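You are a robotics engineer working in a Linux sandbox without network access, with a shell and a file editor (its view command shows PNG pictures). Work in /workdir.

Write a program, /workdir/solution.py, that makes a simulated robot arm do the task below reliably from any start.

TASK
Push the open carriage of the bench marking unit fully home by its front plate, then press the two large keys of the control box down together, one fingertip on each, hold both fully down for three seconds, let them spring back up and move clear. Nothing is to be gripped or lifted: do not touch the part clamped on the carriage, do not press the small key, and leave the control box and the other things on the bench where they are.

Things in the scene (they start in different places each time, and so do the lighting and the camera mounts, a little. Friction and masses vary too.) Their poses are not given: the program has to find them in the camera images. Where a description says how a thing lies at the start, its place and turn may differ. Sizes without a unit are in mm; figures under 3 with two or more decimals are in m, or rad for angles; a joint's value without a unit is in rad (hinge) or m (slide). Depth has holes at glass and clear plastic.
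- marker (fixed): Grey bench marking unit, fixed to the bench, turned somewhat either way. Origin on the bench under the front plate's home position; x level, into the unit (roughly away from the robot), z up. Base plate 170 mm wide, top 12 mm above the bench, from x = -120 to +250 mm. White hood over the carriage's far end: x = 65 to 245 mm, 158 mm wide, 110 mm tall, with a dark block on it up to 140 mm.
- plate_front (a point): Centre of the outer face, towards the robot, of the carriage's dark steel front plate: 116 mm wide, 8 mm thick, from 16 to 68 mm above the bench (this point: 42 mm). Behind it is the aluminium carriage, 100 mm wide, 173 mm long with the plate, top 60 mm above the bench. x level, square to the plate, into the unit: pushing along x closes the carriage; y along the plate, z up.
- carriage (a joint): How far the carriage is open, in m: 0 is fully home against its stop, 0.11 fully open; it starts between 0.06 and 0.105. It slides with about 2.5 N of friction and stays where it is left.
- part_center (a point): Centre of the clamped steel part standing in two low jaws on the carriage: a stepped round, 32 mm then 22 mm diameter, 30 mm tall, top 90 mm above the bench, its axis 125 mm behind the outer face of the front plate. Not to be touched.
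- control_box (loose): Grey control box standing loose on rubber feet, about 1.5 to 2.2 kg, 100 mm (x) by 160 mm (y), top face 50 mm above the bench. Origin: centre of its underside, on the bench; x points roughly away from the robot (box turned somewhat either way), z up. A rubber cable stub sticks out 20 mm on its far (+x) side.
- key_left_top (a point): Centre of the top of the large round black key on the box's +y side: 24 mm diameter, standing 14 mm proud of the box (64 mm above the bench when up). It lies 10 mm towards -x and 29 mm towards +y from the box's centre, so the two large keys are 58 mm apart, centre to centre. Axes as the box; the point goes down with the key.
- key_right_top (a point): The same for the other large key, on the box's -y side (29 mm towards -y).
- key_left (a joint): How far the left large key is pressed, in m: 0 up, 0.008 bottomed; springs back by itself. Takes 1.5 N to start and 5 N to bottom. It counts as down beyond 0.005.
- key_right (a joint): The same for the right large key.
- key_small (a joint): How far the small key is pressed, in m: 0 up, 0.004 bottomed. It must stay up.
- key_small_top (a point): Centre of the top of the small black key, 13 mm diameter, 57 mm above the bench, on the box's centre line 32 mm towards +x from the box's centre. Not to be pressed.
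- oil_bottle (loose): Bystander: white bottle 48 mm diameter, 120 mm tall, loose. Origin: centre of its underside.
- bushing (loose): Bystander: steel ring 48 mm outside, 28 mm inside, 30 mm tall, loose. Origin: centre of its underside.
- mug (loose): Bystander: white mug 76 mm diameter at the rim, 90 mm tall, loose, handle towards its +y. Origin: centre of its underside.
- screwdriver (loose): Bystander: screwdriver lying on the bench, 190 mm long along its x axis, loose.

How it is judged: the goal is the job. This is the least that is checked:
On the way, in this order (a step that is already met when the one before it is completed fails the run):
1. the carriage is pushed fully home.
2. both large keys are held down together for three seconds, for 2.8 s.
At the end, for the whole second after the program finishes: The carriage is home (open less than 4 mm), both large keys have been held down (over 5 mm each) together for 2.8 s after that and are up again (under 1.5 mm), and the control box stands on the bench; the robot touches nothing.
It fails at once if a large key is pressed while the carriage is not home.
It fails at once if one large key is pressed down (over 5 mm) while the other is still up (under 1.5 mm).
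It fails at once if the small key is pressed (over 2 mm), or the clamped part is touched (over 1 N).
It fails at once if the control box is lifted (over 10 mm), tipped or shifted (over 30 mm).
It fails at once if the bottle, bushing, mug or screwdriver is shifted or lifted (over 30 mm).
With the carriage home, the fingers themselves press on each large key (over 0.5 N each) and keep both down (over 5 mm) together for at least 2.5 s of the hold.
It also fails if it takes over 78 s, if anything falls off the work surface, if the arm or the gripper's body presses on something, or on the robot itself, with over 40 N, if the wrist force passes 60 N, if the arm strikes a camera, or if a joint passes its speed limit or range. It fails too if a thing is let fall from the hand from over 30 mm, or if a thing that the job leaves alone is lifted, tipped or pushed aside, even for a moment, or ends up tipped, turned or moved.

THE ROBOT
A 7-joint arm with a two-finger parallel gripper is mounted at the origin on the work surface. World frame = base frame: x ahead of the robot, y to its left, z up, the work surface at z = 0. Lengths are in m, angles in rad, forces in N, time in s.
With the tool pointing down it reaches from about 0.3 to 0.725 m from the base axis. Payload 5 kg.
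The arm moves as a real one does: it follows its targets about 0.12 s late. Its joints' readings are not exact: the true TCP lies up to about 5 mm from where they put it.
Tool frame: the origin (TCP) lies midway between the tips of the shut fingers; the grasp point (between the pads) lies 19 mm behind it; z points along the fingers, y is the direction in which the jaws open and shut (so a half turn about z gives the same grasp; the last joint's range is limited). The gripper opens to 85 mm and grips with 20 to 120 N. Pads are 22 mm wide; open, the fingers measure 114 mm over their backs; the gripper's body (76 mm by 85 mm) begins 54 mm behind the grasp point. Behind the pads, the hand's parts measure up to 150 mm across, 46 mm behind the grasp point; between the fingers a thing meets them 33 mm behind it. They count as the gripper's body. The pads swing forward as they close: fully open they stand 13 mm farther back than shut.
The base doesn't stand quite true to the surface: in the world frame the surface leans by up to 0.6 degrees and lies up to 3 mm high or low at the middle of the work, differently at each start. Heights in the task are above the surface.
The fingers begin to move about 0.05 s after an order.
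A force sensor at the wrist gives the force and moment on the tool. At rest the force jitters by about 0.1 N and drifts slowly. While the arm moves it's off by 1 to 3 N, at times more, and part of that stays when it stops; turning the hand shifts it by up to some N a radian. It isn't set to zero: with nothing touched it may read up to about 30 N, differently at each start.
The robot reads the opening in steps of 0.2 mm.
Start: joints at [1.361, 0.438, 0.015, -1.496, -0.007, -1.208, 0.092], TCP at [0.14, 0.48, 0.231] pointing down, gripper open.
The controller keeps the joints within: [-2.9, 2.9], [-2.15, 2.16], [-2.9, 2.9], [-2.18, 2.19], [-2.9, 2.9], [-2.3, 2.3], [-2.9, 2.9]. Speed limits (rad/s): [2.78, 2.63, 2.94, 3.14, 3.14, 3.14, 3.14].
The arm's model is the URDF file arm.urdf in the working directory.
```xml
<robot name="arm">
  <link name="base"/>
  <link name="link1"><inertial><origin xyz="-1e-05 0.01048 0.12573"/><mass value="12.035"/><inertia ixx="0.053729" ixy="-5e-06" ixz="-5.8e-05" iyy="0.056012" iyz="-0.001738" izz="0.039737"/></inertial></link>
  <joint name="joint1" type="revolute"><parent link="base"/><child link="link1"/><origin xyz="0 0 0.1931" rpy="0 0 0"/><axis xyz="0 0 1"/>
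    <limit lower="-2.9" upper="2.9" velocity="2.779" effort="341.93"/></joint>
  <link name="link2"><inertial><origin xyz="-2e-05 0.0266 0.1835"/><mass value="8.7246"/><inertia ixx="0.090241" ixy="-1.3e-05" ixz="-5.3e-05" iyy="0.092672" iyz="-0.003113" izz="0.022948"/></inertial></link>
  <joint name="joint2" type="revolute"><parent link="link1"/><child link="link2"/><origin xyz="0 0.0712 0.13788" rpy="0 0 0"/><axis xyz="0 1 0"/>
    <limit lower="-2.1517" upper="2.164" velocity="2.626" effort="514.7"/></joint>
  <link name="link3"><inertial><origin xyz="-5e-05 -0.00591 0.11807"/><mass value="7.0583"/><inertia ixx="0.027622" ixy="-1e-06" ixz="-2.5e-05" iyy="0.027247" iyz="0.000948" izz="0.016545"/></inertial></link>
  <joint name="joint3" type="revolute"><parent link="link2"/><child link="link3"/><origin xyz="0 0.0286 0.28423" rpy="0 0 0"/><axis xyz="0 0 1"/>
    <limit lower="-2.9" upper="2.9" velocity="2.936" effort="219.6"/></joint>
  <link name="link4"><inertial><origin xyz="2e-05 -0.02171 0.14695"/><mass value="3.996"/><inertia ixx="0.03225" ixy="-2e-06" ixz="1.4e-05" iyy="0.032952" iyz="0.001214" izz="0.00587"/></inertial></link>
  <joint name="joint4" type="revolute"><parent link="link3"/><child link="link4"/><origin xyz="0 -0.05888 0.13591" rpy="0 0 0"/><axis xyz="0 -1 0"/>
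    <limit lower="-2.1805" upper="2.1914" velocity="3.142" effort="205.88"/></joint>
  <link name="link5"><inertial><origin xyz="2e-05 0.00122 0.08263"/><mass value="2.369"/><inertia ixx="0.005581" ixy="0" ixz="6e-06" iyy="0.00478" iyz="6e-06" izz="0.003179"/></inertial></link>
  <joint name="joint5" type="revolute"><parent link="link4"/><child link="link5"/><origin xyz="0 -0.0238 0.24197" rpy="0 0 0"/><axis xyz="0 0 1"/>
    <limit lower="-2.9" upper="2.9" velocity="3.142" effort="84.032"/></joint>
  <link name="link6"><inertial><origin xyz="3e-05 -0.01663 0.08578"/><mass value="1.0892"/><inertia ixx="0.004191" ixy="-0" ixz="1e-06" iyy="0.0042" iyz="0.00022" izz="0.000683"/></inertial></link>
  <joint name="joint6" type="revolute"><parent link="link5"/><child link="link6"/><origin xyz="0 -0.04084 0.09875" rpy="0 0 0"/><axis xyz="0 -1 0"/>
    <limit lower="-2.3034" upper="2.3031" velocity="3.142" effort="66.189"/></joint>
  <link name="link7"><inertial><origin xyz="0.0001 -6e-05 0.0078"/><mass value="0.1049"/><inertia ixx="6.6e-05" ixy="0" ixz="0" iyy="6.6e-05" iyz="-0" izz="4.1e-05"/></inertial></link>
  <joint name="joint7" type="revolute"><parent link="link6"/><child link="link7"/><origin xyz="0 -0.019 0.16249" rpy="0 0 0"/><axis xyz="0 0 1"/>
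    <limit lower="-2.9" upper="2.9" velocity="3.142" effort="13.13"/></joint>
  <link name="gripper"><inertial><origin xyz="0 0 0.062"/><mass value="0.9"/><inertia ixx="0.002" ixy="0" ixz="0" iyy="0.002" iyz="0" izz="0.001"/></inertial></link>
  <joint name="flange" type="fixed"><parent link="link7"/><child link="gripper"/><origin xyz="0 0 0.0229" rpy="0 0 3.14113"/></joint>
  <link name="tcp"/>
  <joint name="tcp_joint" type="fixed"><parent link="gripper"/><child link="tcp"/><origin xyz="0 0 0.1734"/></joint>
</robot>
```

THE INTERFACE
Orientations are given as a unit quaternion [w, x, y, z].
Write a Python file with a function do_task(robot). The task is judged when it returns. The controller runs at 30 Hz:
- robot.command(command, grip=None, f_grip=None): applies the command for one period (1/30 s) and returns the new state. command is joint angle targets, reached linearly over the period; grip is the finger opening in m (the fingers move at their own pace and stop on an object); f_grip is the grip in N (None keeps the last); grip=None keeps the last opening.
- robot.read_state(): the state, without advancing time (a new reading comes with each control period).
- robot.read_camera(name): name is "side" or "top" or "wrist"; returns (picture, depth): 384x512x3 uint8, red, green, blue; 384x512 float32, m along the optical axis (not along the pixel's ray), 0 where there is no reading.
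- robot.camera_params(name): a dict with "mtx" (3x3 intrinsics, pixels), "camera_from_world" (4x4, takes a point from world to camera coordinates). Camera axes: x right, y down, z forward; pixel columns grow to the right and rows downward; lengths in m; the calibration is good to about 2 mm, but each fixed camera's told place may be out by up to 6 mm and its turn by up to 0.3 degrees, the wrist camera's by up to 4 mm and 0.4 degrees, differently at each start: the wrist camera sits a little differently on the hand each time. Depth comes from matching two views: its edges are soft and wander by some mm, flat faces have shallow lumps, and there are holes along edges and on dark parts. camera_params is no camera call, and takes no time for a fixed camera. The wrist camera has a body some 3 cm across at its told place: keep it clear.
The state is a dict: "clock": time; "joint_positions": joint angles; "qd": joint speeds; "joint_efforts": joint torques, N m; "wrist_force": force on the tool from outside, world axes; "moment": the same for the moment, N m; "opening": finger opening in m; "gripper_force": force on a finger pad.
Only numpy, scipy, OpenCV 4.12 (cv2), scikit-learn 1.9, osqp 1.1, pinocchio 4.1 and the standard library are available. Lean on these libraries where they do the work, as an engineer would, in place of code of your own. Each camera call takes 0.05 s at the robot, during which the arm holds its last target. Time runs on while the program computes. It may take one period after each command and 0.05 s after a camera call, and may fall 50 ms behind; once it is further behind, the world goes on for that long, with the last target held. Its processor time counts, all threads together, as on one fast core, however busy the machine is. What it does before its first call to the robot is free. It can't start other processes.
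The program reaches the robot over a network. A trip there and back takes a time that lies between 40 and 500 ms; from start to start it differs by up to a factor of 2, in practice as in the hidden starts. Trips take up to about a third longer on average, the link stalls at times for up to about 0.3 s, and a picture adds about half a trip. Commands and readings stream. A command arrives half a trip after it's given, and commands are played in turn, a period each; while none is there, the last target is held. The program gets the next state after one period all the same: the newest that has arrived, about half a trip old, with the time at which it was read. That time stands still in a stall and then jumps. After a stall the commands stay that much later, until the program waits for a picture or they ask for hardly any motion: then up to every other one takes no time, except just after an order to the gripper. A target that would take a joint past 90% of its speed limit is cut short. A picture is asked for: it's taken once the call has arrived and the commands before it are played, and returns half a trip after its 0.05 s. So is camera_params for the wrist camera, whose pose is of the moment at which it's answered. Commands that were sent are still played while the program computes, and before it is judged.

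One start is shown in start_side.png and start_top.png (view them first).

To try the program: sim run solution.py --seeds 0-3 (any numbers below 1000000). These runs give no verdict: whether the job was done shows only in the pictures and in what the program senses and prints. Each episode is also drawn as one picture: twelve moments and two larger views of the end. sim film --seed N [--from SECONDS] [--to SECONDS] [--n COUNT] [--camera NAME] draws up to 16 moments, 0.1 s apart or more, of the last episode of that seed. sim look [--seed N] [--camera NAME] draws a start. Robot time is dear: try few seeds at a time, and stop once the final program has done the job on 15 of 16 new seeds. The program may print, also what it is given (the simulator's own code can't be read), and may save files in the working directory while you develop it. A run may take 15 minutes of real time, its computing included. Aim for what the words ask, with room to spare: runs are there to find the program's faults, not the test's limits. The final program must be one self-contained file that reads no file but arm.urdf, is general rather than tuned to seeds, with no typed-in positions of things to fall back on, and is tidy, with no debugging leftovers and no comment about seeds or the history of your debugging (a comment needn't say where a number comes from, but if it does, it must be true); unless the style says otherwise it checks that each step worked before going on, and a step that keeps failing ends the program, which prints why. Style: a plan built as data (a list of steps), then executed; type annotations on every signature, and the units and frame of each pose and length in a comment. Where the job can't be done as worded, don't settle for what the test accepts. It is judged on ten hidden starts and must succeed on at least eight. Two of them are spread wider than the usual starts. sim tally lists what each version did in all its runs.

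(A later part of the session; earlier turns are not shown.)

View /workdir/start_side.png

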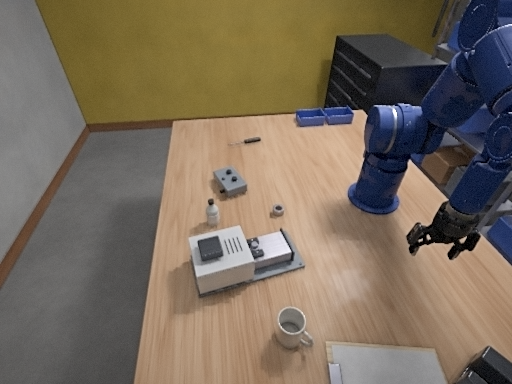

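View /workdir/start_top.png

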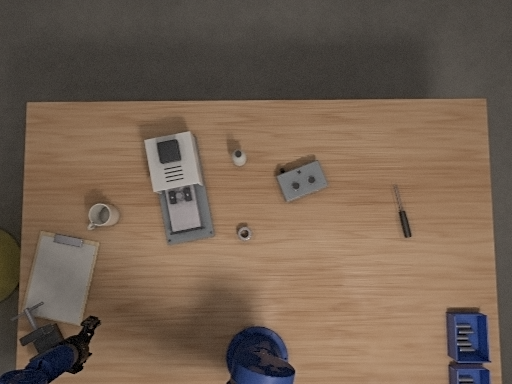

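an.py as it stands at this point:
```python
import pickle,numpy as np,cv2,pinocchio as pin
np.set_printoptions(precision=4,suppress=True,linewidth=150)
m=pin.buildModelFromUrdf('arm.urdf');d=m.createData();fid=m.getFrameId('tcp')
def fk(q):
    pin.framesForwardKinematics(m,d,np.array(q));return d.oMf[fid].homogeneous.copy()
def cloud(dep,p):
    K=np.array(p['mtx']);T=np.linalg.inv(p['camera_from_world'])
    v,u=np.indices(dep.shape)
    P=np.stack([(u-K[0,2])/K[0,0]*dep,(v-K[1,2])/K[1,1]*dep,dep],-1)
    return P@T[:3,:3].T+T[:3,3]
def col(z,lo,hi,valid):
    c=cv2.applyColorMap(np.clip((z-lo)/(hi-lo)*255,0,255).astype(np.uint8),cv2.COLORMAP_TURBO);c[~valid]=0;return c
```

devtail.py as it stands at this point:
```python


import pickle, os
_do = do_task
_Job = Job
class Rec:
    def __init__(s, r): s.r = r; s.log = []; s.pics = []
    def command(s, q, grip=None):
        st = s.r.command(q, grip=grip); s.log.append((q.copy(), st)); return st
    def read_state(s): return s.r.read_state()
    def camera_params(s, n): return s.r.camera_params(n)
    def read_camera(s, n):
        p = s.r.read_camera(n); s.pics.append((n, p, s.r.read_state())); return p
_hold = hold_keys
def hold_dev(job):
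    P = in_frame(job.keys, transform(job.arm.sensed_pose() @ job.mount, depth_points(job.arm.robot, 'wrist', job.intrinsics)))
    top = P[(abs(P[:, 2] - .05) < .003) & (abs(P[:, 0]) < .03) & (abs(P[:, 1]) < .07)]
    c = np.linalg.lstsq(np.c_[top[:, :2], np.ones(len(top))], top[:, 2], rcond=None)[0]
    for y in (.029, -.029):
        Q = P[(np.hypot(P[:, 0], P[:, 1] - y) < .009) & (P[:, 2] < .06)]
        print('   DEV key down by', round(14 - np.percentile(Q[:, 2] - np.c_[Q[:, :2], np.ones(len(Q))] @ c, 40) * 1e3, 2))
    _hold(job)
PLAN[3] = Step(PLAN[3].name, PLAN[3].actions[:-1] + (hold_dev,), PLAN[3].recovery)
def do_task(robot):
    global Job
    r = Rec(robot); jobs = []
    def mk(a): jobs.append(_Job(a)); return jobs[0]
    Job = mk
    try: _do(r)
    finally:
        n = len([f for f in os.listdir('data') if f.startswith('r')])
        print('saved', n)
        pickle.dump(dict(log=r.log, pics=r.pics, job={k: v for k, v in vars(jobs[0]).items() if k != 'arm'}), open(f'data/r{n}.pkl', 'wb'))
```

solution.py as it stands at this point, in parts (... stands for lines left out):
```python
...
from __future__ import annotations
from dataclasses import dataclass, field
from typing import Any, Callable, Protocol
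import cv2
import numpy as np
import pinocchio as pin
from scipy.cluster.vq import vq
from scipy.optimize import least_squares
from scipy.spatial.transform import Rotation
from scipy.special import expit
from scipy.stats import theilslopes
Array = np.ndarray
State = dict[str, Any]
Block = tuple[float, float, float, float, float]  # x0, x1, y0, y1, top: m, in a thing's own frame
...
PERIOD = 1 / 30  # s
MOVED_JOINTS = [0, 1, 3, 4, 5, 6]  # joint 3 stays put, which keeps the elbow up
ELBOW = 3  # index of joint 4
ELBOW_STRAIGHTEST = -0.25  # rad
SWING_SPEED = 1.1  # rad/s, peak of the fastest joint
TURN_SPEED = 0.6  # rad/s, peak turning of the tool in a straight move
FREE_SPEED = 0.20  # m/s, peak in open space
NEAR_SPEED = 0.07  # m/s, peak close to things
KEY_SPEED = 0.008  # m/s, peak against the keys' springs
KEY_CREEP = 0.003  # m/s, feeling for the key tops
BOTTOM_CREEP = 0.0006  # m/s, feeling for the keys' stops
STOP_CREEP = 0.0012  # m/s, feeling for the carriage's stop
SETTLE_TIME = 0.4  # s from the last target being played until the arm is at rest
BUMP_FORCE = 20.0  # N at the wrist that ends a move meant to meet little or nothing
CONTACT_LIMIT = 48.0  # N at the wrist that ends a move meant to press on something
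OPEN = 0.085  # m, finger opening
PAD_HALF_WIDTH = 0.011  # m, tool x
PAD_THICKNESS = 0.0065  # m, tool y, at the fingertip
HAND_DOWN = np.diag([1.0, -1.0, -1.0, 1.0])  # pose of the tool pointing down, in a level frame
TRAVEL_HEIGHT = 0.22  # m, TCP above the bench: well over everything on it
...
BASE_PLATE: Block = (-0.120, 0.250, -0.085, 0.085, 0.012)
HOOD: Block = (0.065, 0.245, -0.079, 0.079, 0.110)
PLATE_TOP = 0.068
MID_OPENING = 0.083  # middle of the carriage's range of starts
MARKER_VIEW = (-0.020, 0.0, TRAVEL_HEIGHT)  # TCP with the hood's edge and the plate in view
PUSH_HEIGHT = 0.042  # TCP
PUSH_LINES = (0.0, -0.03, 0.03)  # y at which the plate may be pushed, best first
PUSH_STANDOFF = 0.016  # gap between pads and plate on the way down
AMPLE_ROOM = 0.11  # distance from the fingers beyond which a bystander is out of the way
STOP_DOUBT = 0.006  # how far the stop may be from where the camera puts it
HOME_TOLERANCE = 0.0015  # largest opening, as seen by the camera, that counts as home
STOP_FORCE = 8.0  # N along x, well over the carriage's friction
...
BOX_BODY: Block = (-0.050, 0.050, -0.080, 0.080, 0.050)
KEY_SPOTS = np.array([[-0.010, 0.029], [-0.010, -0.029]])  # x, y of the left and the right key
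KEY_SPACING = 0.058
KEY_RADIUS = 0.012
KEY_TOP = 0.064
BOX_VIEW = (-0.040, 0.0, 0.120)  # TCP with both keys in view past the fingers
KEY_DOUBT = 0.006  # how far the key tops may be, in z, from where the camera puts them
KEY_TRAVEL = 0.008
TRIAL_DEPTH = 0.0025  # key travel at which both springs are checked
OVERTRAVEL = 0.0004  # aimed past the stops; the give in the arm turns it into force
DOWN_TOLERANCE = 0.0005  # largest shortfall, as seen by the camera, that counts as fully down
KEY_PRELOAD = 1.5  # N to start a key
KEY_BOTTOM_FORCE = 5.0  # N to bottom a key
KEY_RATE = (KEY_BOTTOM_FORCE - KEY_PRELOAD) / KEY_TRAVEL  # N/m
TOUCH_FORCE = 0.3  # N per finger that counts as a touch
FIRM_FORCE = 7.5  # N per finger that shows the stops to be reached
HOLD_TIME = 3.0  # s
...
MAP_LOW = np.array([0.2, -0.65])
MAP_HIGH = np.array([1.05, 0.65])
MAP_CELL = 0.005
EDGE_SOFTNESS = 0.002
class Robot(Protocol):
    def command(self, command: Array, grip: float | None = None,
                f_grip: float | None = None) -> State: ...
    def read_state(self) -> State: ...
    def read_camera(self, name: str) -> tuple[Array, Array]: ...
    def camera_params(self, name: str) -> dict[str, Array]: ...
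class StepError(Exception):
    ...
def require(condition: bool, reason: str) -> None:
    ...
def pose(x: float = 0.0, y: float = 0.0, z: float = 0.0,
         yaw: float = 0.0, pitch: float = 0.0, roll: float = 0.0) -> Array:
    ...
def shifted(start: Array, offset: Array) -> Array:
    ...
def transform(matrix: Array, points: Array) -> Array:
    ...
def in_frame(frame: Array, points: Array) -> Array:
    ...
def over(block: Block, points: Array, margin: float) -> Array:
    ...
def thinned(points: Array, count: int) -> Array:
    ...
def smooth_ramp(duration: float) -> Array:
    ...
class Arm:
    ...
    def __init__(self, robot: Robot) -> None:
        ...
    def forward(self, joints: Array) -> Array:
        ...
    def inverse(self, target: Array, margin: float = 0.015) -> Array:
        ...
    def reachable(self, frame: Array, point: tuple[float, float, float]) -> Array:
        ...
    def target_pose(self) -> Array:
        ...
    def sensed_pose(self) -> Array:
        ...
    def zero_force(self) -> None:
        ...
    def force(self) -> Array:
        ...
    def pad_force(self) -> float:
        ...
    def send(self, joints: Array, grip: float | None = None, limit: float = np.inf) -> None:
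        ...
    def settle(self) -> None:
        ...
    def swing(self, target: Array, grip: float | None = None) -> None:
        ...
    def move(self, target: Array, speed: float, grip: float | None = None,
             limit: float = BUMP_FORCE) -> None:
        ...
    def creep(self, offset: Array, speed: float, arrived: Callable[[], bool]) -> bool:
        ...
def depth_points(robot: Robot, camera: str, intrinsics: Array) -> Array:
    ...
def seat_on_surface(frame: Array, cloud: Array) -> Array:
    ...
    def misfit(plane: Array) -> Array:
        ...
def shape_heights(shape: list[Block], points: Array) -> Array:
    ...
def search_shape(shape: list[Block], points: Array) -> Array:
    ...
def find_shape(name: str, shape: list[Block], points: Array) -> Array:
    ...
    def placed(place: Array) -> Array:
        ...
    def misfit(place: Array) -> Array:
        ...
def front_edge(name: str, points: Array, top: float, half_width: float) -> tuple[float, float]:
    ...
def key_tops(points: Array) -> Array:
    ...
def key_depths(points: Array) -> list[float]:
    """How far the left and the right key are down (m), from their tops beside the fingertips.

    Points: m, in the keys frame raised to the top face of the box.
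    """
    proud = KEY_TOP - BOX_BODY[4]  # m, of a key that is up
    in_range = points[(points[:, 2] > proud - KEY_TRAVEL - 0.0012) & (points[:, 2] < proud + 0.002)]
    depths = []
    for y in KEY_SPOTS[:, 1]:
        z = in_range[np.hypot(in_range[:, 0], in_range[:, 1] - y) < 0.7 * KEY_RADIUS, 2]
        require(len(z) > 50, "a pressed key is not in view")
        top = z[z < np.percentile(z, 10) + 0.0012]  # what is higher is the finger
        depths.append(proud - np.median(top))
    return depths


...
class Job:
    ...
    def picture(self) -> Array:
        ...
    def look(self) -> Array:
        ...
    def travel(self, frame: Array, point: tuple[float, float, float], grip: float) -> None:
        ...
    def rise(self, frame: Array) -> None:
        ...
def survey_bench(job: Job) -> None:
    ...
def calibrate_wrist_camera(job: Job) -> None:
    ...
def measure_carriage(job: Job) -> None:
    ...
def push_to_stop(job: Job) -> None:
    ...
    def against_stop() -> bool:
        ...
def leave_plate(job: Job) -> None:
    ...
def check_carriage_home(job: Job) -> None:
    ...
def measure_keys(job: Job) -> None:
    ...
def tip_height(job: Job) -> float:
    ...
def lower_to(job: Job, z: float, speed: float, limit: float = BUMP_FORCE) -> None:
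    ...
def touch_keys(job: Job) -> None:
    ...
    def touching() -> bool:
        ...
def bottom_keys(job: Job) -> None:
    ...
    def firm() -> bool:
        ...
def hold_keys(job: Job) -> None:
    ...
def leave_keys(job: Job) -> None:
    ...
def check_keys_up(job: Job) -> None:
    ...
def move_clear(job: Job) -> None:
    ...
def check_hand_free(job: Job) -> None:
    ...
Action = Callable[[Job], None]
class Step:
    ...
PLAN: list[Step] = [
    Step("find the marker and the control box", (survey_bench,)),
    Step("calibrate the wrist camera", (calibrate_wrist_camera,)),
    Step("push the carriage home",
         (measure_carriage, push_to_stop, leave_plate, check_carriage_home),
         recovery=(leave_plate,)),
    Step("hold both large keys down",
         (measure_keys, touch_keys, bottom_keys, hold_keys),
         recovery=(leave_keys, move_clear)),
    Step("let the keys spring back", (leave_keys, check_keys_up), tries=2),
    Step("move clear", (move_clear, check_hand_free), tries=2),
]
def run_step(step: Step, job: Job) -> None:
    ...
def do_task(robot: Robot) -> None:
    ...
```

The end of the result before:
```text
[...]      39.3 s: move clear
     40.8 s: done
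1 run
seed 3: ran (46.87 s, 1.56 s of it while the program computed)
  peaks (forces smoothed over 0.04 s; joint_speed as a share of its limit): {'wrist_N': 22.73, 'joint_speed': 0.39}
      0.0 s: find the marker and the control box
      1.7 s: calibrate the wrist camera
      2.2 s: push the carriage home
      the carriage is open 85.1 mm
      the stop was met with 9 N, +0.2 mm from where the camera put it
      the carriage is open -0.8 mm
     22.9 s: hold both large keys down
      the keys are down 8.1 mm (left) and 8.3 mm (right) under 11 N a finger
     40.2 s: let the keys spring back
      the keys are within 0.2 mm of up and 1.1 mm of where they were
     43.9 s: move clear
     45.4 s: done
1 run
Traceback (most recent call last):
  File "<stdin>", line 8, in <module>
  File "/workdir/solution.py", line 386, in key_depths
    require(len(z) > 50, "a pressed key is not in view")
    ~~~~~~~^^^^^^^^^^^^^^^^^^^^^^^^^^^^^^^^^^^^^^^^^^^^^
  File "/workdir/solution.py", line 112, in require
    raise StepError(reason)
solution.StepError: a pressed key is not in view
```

```bash
cd /workdir; python3 - <<'E'
from an import *
import solution as S, core
np.set_printoptions(precision=2,linewidth=200)
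for rad in(.0084,.0105,.012):
  print(rad)
  for n in range(7):
    o=pickle.load(open(f'data/r{n}.pkl','rb'));j=o['job']
    for name,(im,dep),s in o['pics']:
        if s['gripper_force']>4:
            c=S.transform(fk(s['joint_positions'])@j['mount'],core.unproject(dep,j['intrinsics']));R=[]
            for d,e in((0,0),(.002,.002),(-.002,-.002),(.002,-.002),(-.002,.002)):
                P=S.in_frame(S.seat_on_surface(j['keys']@S.pose(d,e,.05),c),c);P=P[(P[:,2]>.0048)&(P[:,2]<.016)]
                for y in(.029,-.029):
                    z=P[np.hypot(P[:,0],P[:,1]-y)<rad,2];R.append((len(z),14-1e3*np.median(z[z<np.percentile(z,10)+.0012])))
            R=np.array(R);print(' ',n,R[:2].ravel(),R.min(0),R[:,1].max().round(2))
E
(cat solution.py; sed '/^PLAN\[3\]/d' devtail.py) > dev.py; sim run dev.py --seeds 200 | grep -E "down |saved|ran|peaks"; python3 - <<'E'
from an import *
np.set_printoptions(precision=2)
o=pickle.load(open('data/r7.pkl','rb'));Ki=np.linalg.inv(o['job']['keys']);f0=o['log'][0][1]['wrist_force']
print(max((np.linalg.norm(s['wrist_force']-f0),s['clock']) for q,s in o['log']))
for q,s in [l for l in o['log'] if l[1]['gripper_force']>3.5 and l[1]['clock']>20][:120:3]: print('%.2f %.2f %.2f %.1f'%(s['clock'],(Ki@fk(q))[2,3]*1e3,(Ki@fk(s['joint_positions']))[2,3]*1e3,s['gripper_force']),s['wrist_force']-f0)
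E
```

```text
0.0084
  0 [372.     8.2  622.     8.21] [198.     8.09] 8.32
  1 [338.     8.13 695.     8.34] [143.     8.11] 8.42
  2 [415.     8.01 594.     8.18] [218.     8.01] 8.33
  3 [357.     8.35 681.     8.43] [180.     8.19] 8.53
  4 [ 217.      8.18 1009.      8.42] [73.    7.97] 8.51
  5 [307.     8.11 729.     8.34] [132.   8.] 8.4
  6 [364.     8.18 569.     8.26] [179.     8.07] 8.36
0.0105
  0 [ 874.      8.27 1031.      8.27] [534.     8.21] 8.32
  1 [ 859.      8.29 1223.      8.39] [534.     8.21] 8.42
  2 [ 946.      8.15 1120.      8.3 ] [597.     8.12] 8.35
  3 [ 801.      8.35 1154.      8.53] [540.     8.31] 8.55
  4 [ 602.      8.33 1401.      8.42] [422.     8.31] 8.46
  5 [ 728.      8.25 1158.      8.41] [491.     8.13] 8.43
  6 [ 888.      8.23 1014.      8.37] [555.     8.17] 8.42
0.012
  0 [1111.      8.35 1390.      8.34] [805.     8.27] 8.35
  1 [1067.      8.32 1437.      8.43] [816.     8.27] 8.44
  2 [1276.      8.21 1307.      8.37] [891.     8.17] 8.37
  3 [1047.      8.37 1313.      8.55] [818.     8.35] 8.56
  4 [ 783.      8.39 1585.      8.45] [591.     8.35] 8.45
  5 [1029.      8.3  1447.      8.44] [721.     8.24] 8.44
  6 [1138.      8.36 1281.      8.41] [800.    8.3] 8.43
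seed 200: ran (39.38 s, 1.07 s of it while the program computed)
  peaks (forces smoothed over 0.04 s; joint_speed as a share of its limit): {'wrist_N': 16.57, 'joint_speed': 0.4}
      the keys are down 8.1 mm (left) and 8.2 mm (right) under 8 N a finger
    saved 7
(np.float64(16.80229507776914), 33.75)
28.77 56.01 57.72 3.6 [ 0.55 -3.68  6.98]
28.86 55.35 57.04 3.9 [ 0.04 -3.64  7.55]
28.94 54.81 56.51 4.1 [ 0.33 -3.44  7.91]
29.06 54.42 55.72 4.5 [ 0.38 -3.62  9.16]
29.15 54.19 55.19 4.7 [ 0.23 -3.55  9.53]
29.20 54.09 54.94 5.7 [-0.36 -3.33 11.12]
29.35 54.07 54.88 8.0 [-1.65 -2.98 15.93]
29.57 54.07 54.80 8.0 [-2.22 -2.63 16.06]
29.66 54.07 54.82 8.0 [-2.13 -2.58 15.93]
29.77 54.07 54.85 8.0 [-2.17 -2.6  16.15]
29.87 54.07 54.84 8.0 [-2.12 -2.66 16.03]
30.18 54.07 54.82 8.0 [-2.12 -2.63 15.95]
30.27 54.07 54.85 8.0 [-2.14 -2.62 15.98]
30.39 54.07 54.84 8.0 [-2.21 -2.83 16.11]
30.48 54.07 54.85 8.0 [-2.19 -2.59 15.93]
30.58 54.07 54.84 8.0 [-2.32 -2.73 15.79]
30.68 54.07 54.84 8.0 [-2.22 -2.66 16.01]
30.78 54.07 54.82 8.0 [-2.33 -2.56 15.9 ]
30.88 54.07 54.80 8.0 [-2.23 -2.52 16.1 ]
30.88 54.07 54.80 8.0 [-2.23 -2.52 16.1 ]
30.88 54.07 54.80 8.0 [-2.23 -2.52 16.1 ]
31.18 54.07 54.85 8.0 [-2.2  -2.52 15.97]
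31.28 54.07 54.85 8.0 [-2.13 -2.44 16.02]
31.37 54.07 54.83 8.0 [-2.3  -2.75 15.94]
31.48 54.07 54.83 8.0 [-2.42 -2.47 16.03]
31.57 54.07 54.85 8.0 [-2.13 -2.6  15.89]
31.68 54.07 54.85 8.0 [-2.15 -2.6  15.98]
31.77 54.07 54.85 8.0 [-2.11 -2.55 15.85]
31.89 54.07 54.84 8.0 [-2.33 -2.57 15.87]
31.98 54.07 54.86 8.0 [-2.27 -2.57 15.89]
32.08 54.07 54.85 8.0 [-2.25 -2.38 15.8 ]
32.19 54.07 54.83 8.0 [-2.27 -2.54 15.95]
32.28 54.07 54.86 8.0 [-2.19 -2.37 15.86]
32.38 54.07 54.84 8.0 [-2.41 -2.6  15.89]
32.49 54.07 54.85 8.0 [-2.22 -2.51 15.95]
32.58 54.07 54.85 8.0 [-2.57 -2.64 15.79]
32.67 54.07 54.85 8.0 [-2.17 -2.46 15.91]
32.78 54.07 54.85 8.0 [-2.39 -2.47 15.84]
32.88 54.07 54.85 8.0 [-2.17 -2.49 15.8 ]
32.98 54.08 54.83 8.0 [-2.33 -2.62 15.93]
```

```bash
cd /workdir; sed -i 's/< 0.7 \* KEY_RADIUS, 2\]/< 0.87 * KEY_RADIUS, 2]/; s/^OVERTRAVEL = 0.0004/OVERTRAVEL = 0.0005/' solution.py
python3 - <<'E'
import ast,re
src=open('solution.py').read();t=ast.parse(src)
for n in ast.walk(t):
    if isinstance(n,ast.FunctionDef):
        if n.returns is None or any(a.annotation is None and a.arg!='self' for a in n.args.args): print('unannotated',n.name)
        if len(re.findall(r'\b'+n.name+r'\b',src))<2: print('unused',n.name)
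for c in set(re.findall(r'^([A-Z_]+)\b',src,re.M)):
    if len(re.findall(r'\b'+c+r'\b',src))<2: print('unused',c)
print(max(map(len,src.splitlines())),len(src.splitlines()))
E
md5sum solution.py; sim run solution.py --seeds 300-307 | tee final1.txt | grep -v -E "s: (find|calib|push|hold|let|move)|printed|drawn" | cut -c1-130
```

```text
unused do_task
unused __init__
101 682
a761e3fc3ddceea4ff21cf39723f2139  solution.py
seed 300: ran (42.98 s, 1.14 s of it while the program computed)
  peaks (forces smoothed over 0.04 s; joint_speed as a share of its limit): {'wrist_N': 24.07, 'joint_speed': 0.4}
      the carriage is open 73.5 mm
      the stop was met with 10 N, -1.4 mm from where the camera put it
      the carriage is open -0.8 mm
      the keys are down 8.3 mm (left) and 8.2 mm (right) under 11 N a finger
      the keys are within 0.1 mm of up and 0.5 mm of where they were
     41.5 s: done
seed 301: ran (44.79 s, 0.53 s of it while the program computed)
  peaks (forces smoothed over 0.04 s; joint_speed as a share of its limit): {'wrist_N': 24.89, 'joint_speed': 0.4}
      the carriage is open 70.0 mm
      the stop was met with 12 N, -0.0 mm from where the camera put it
      the carriage is open -0.7 mm
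      the keys are down 8.3 mm (left) and 8.4 mm (right) under 12 N a finger
      the keys are within 0.3 mm of up and 0.7 mm of where they were
     43.4 s: done
seed 302: ran (42.66 s, 0.79 s of it while the program computed)
  peaks (forces smoothed over 0.04 s; joint_speed as a share of its limit): {'wrist_N': 17.9, 'joint_speed': 0.39}
      the carriage is open 89.2 mm
      the stop was met with 11 N, +0.2 mm from where the camera put it
      the carriage is open -1.0 mm
      the keys are down 8.3 mm (left) and 8.3 mm (right) under 9 N a finger
      the keys are within 0.1 mm of up and 0.5 mm of where they were
     41.3 s: done
seed 303: ran (41.78 s, 0.68 s of it while the program computed)
  peaks (forces smoothed over 0.04 s; joint_speed as a share of its limit): {'wrist_N': 19.62, 'joint_speed': 0.39}
      the carriage is open 80.9 mm
      the stop was met with 10 N, -0.9 mm from where the camera put it
      the carriage is open -0.8 mm
      the keys are down 8.3 mm (left) and 8.3 mm (right) under 9 N a finger
      the keys are within 0.3 mm of up and 1.2 mm of where they were
     40.4 s: done
seed 304: ran (39.8 s, 0.63 s of it while the program computed)
  peaks (forces smoothed over 0.04 s; joint_speed as a share of its limit): {'wrist_N': 20.54, 'joint_speed': 0.41}
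      the carriage is open 81.6 mm
      the stop was met with 10 N, -1.6 mm from where the camera put it
      the carriage is open -0.9 mm
      the keys are down 8.3 mm (left) and 8.2 mm (right) under 10 N a finger
      the keys are within 0.2 mm of up and 1.3 mm of where they were
     38.4 s: done
seed 305: ran (43.37 s, 0.66 s of it while the program computed)
  peaks (forces smoothed over 0.04 s; joint_speed as a share of its limit): {'wrist_N': 18.37, 'joint_speed': 0.4}
      the carriage is open 95.1 mm
      the stop was met with 10 N, -0.9 mm from where the camera put it
      the carriage is open -1.4 mm
      the keys are down 8.2 mm (left) and 8.3 mm (right) under 9 N a finger
      the keys are within 0.5 mm of up and 1.2 mm of where they were
     41.9 s: done
seed 306: ran (43.2 s, 0.53 s of it while the program computed)
  peaks (forces smoothed over 0.04 s; joint_speed as a share of its limit): {'wrist_N': 19.81, 'joint_speed': 0.4}
      the carriage is open 64.1 mm
      the stop was met with 8 N, -0.2 mm from where the camera put it
      the carriage is open -0.4 mm
      the keys are down 8.2 mm (left) and 8.3 mm (right) under 10 N a finger
      the keys are within 0.3 mm of up and 1.2 mm of where they were
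     41.8 s: done
seed 307: ran (40.13 s, 1.11 s of it while the program computed)
  peaks (forces smoothed over 0.04 s; joint_speed as a share of its limit): {'wrist_N': 22.23, 'joint_speed': 0.4}
      the carriage is open 75.9 mm
      the stop was met with 9 N, -1.9 mm from where the camera put it
      the carriage is open -0.6 mm
      the keys are down 8.3 mm (left) and 8.3 mm (right) under 11 N a finger
      the keys are within 0.2 mm of up and 0.7 mm of where they were
     38.7 s: done
8 run
```

```bash
cd /workdir; sim run solution.py --seeds 308-315 | tee final2.txt | grep -v -E "s: (find|calib|push|hold|let|move)|printed|drawn" | cut -c1-130
python3 - <<'E'
import re,cv2,numpy as np
fs=re.findall(r'picture: (\S+)',open('final1.txt').read()+open('final2.txt').read());print(len(fs))
T=[]
for f in fs:
    im=cv2.imread(f);a=im[0:225,0:300];b=im[450:675,900:1200];c=cv2.resize(im[675:,600:][90:370,60:540],(386,225))
    t=np.hstack([a[60:,60:],b[60:,60:],cv2.resize(c,(283,165))]);cv2.putText(t,f[-7:-4],(3,160),0,.6,(0,255,255),2);T.append(t)
cv2.imwrite('m.png',np.vstack([np.hstack(T[i:i+2]) for i in range(0,16,2)]))
E
```

View /workdir/m.png

```text
seed 308: ran (42.35 s, 0.64 s of it while the program computed)
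  peaks (forces smoothed over 0.04 s; joint_speed as a share of its limit): {'wrist_N': 19.05, 'joint_speed': 0.4}
      the carriage is open 79.1 mm
      the stop was met with 13 N, -0.6 mm from where the camera put it
      the carriage is open -0.6 mm
      the keys are down 8.2 mm (left) and 8.3 mm (right) under 9 N a finger
      the keys are within 0.2 mm of up and 1.0 mm of where they were
     40.9 s: done
seed 309: ran (41.29 s, 0.78 s of it while the program computed)
  peaks (forces smoothed over 0.04 s; joint_speed as a share of its limit): {'wrist_N': 18.83, 'joint_speed': 0.39}
      the carriage is open 99.0 mm
      the stop was met with 9 N, -0.8 mm from where the camera put it
      the carriage is open -1.0 mm
      the keys are down 8.3 mm (left) and 8.2 mm (right) under 9 N a finger
      the keys are within 0.2 mm of up and 0.7 mm of where they were
     39.9 s: done
seed 310: ran (40.73 s, 1.15 s of it while the program computed)
  peaks (forces smoothed over 0.04 s; joint_speed as a share of its limit): {'wrist_N': 25.99, 'joint_speed': 0.4}
      the carriage is open 63.8 mm
      the stop was met with 10 N, -2.1 mm from where the camera put it
      the carriage is open -1.3 mm
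      the keys are down 8.4 mm (left) and 8.2 mm (right) under 12 N a finger
      the keys are within 0.2 mm of up and 0.5 mm of where they were
     39.2 s: done
seed 311: ran (37.64 s, 1.14 s of it while the program computed)
  peaks (forces smoothed over 0.04 s; joint_speed as a share of its limit): {'wrist_N': 26.92, 'joint_speed': 0.4}
      the carriage is open 65.3 mm
      the stop was met with 10 N, -2.3 mm from where the camera put it
      the carriage is open -0.5 mm
      the keys are down 8.2 mm (left) and 8.4 mm (right) under 12 N a finger
      the keys are within 0.1 mm of up and 0.7 mm of where they were
     36.2 s: done
seed 312: ran (41.16 s, 0.74 s of it while the program computed)
  peaks (forces smoothed over 0.04 s; joint_speed as a share of its limit): {'wrist_N': 16.32, 'joint_speed': 0.34}
      the carriage is open 87.6 mm
      the stop was met with 9 N, -3.0 mm from where the camera put it
      the carriage is open -0.7 mm
      the keys are down 8.3 mm (left) and 8.2 mm (right) under 8 N a finger
      the keys are within 0.1 mm of up and 0.6 mm of where they were
     39.7 s: done
seed 313: ran (40.6 s, 0.62 s of it while the program computed)
  peaks (forces smoothed over 0.04 s; joint_speed as a share of its limit): {'wrist_N': 22.39, 'joint_speed': 0.39}
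      the carriage is open 98.1 mm
      the stop was met with 10 N, -1.7 mm from where the camera put it
      the carriage is open -0.7 mm
      the keys are down 8.3 mm (left) and 8.4 mm (right) under 11 N a finger
      the keys are within 0.3 mm of up and 0.7 mm of where they were
     39.2 s: done
seed 314: ran (44.51 s, 0.85 s of it while the program computed)
  peaks (forces smoothed over 0.04 s; joint_speed as a share of its limit): {'wrist_N': 18.37, 'joint_speed': 0.39}
      the carriage is open 63.1 mm
      the stop was met with 11 N, -0.2 mm from where the camera put it
      the carriage is open -0.5 mm
      the keys are down 8.2 mm (left) and 8.3 mm (right) under 9 N a finger
      the keys are within 0.0 mm of up and 0.7 mm of where they were
     43.1 s: done
seed 315: ran (40.81 s, 1.12 s of it while the program computed)
  peaks (forces smoothed over 0.04 s; joint_speed as a share of its limit): {'wrist_N': 20.96, 'joint_speed': 0.4}
      the carriage is open 86.5 mm
      the stop was met with 10 N, -1.9 mm from where the camera put it
      the carriage is open -1.3 mm
      the keys are down 8.2 mm (left) and 8.3 mm (right) under 10 N a finger
      the keys are within 0.2 mm of up and 0.7 mm of where they were
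     39.4 s: done
8 run
16
```

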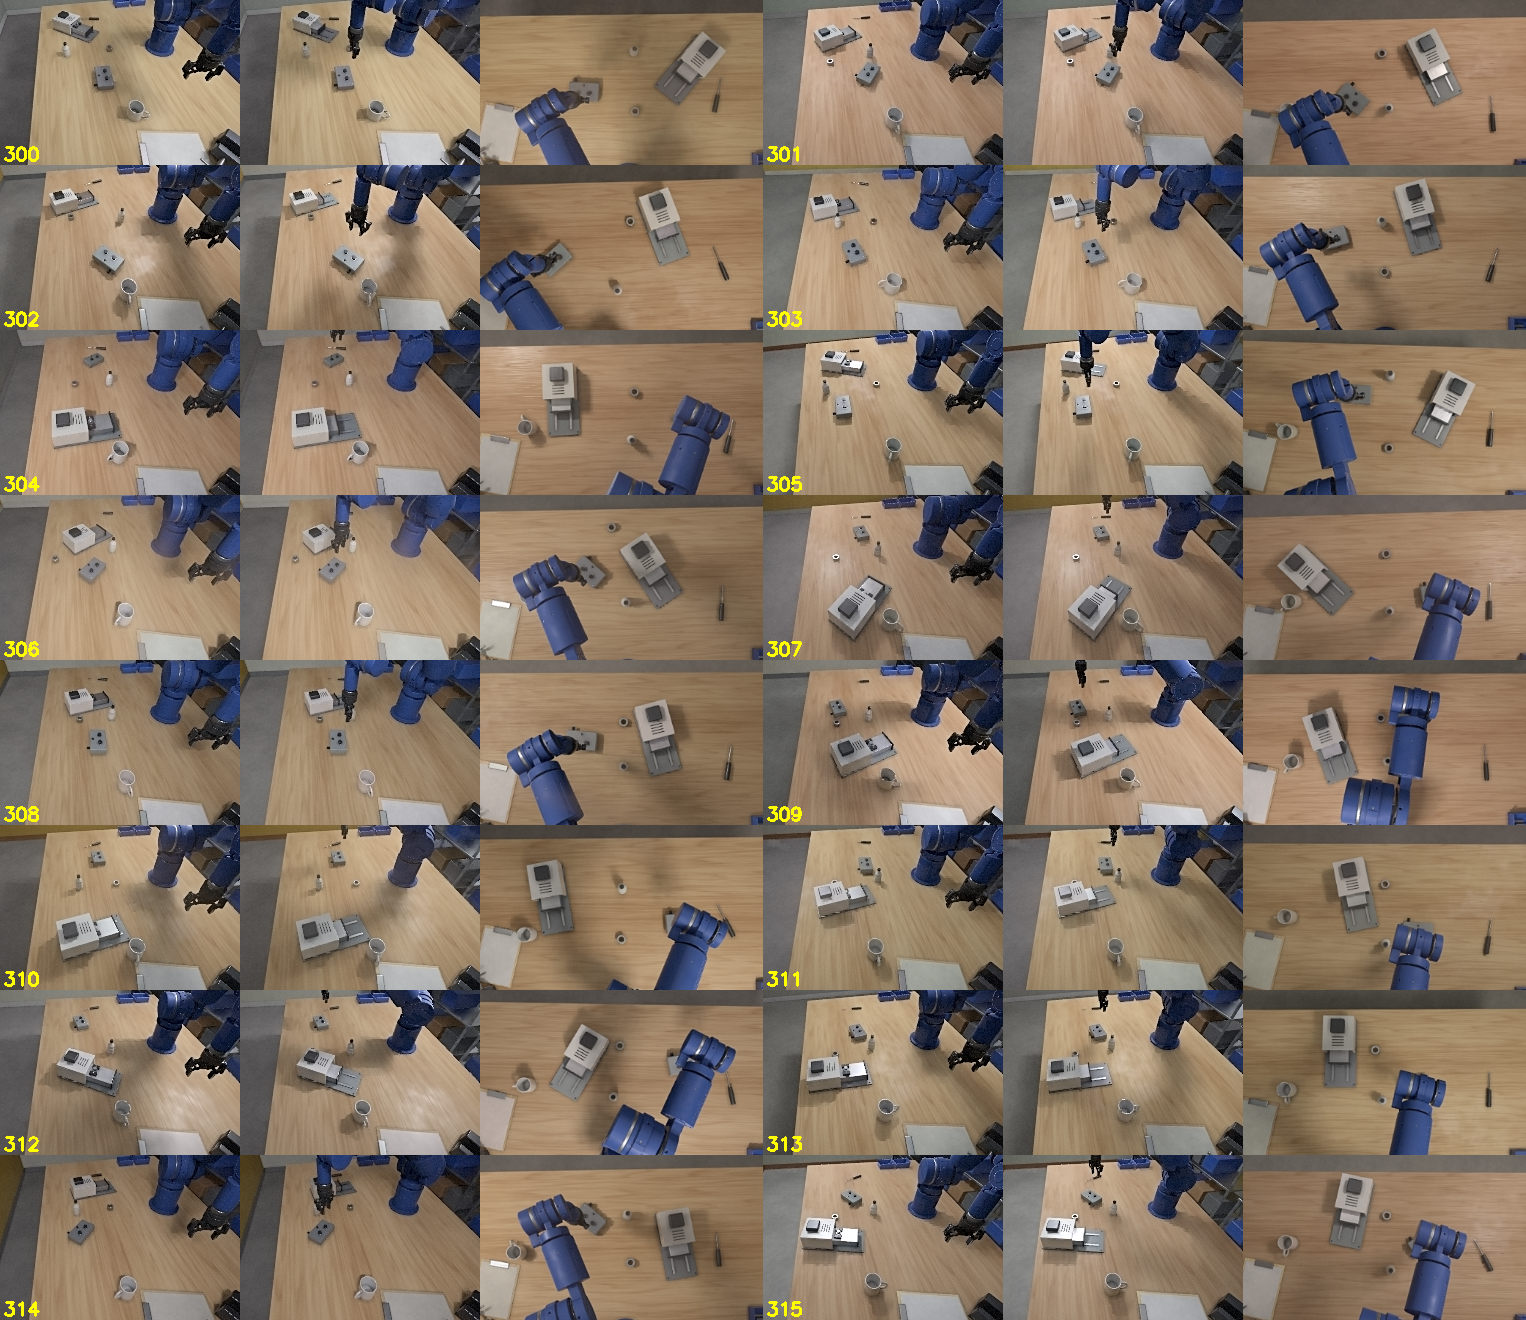

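```bash
cd /workdir; mkdir -p scratch; mv an.py core.py dev*.py exp*.py forcetail.py gather*.py kin.py off.py pl.py probe.py roll.py t.py m.png m2.png final?.txt data scratch/; rm -rf __pycache__; md5sum solution.py; ls; sim tally | cut -c1-170; grep -n -i -E "seed|debug|DEV|pickle" solution.py
```

```text
a761e3fc3ddceea4ff21cf39723f2139  solution.py
arm.urdf
pics
scratch
solution.py
start_side.png
start_top.png
versions 1-4: 9 runs
version 5, dev.py: 2 runs, on seeds 3-4; peak wrist force 32 N, highest fall 0 mm, largest shift of a thing to be left alone 0 mm
version 6, dev_a.py: 1 runs, on seeds 9; peak wrist force 21 N, highest fall 0 mm, largest shift of a thing to be left alone 0 mm
version 7, dev_b.py: 1 runs, on seeds 12; peak wrist force 45 N, highest fall 0 mm, largest shift of a thing to be left alone 0 mm
version 8, dev.py: 2 runs, on seeds 3,12; peak wrist force 42 N, highest fall 0 mm, largest shift of a thing to be left alone 0 mm
version 9, dev.py: 1 runs, on seeds 3; peak wrist force 40 N, highest fall 0 mm, largest shift of a thing to be left alone 0 mm
version 10, dev.py: 1 runs, on seeds 3; peak wrist force 30 N, highest fall 0 mm, largest shift of a thing to be left alone 0 mm
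version 11, solution.py: 4 runs, on seeds 100-103; peak wrist force 27 N, highest fall 0 mm, largest shift of a thing to be left alone 0 mm
version 12, solution.py: 6 runs, on seeds 200-205; peak wrist force 25 N, highest fall 0 mm, largest shift of a thing to be left alone 0 mm
version 13, dev.py: 1 runs, on seeds 200; peak wrist force 21 N, highest fall 0 mm, largest shift of a thing to be left alone 0 mm
version 14, solution.py: 2 runs, on seeds 3,200; peak wrist force 28 N, highest fall 0 mm, largest shift of a thing to be left alone 0 mm
version 15, dev.py: 1 runs, on seeds 200; peak wrist force 17 N, highest fall 0 mm, largest shift of a thing to be left alone 0 mm
version 16, solution.py as it stands: 16 runs, on seeds 300-315; peak wrist force 27 N, highest fall 0 mm, largest shift of a thing to be left alone 0 mm
```

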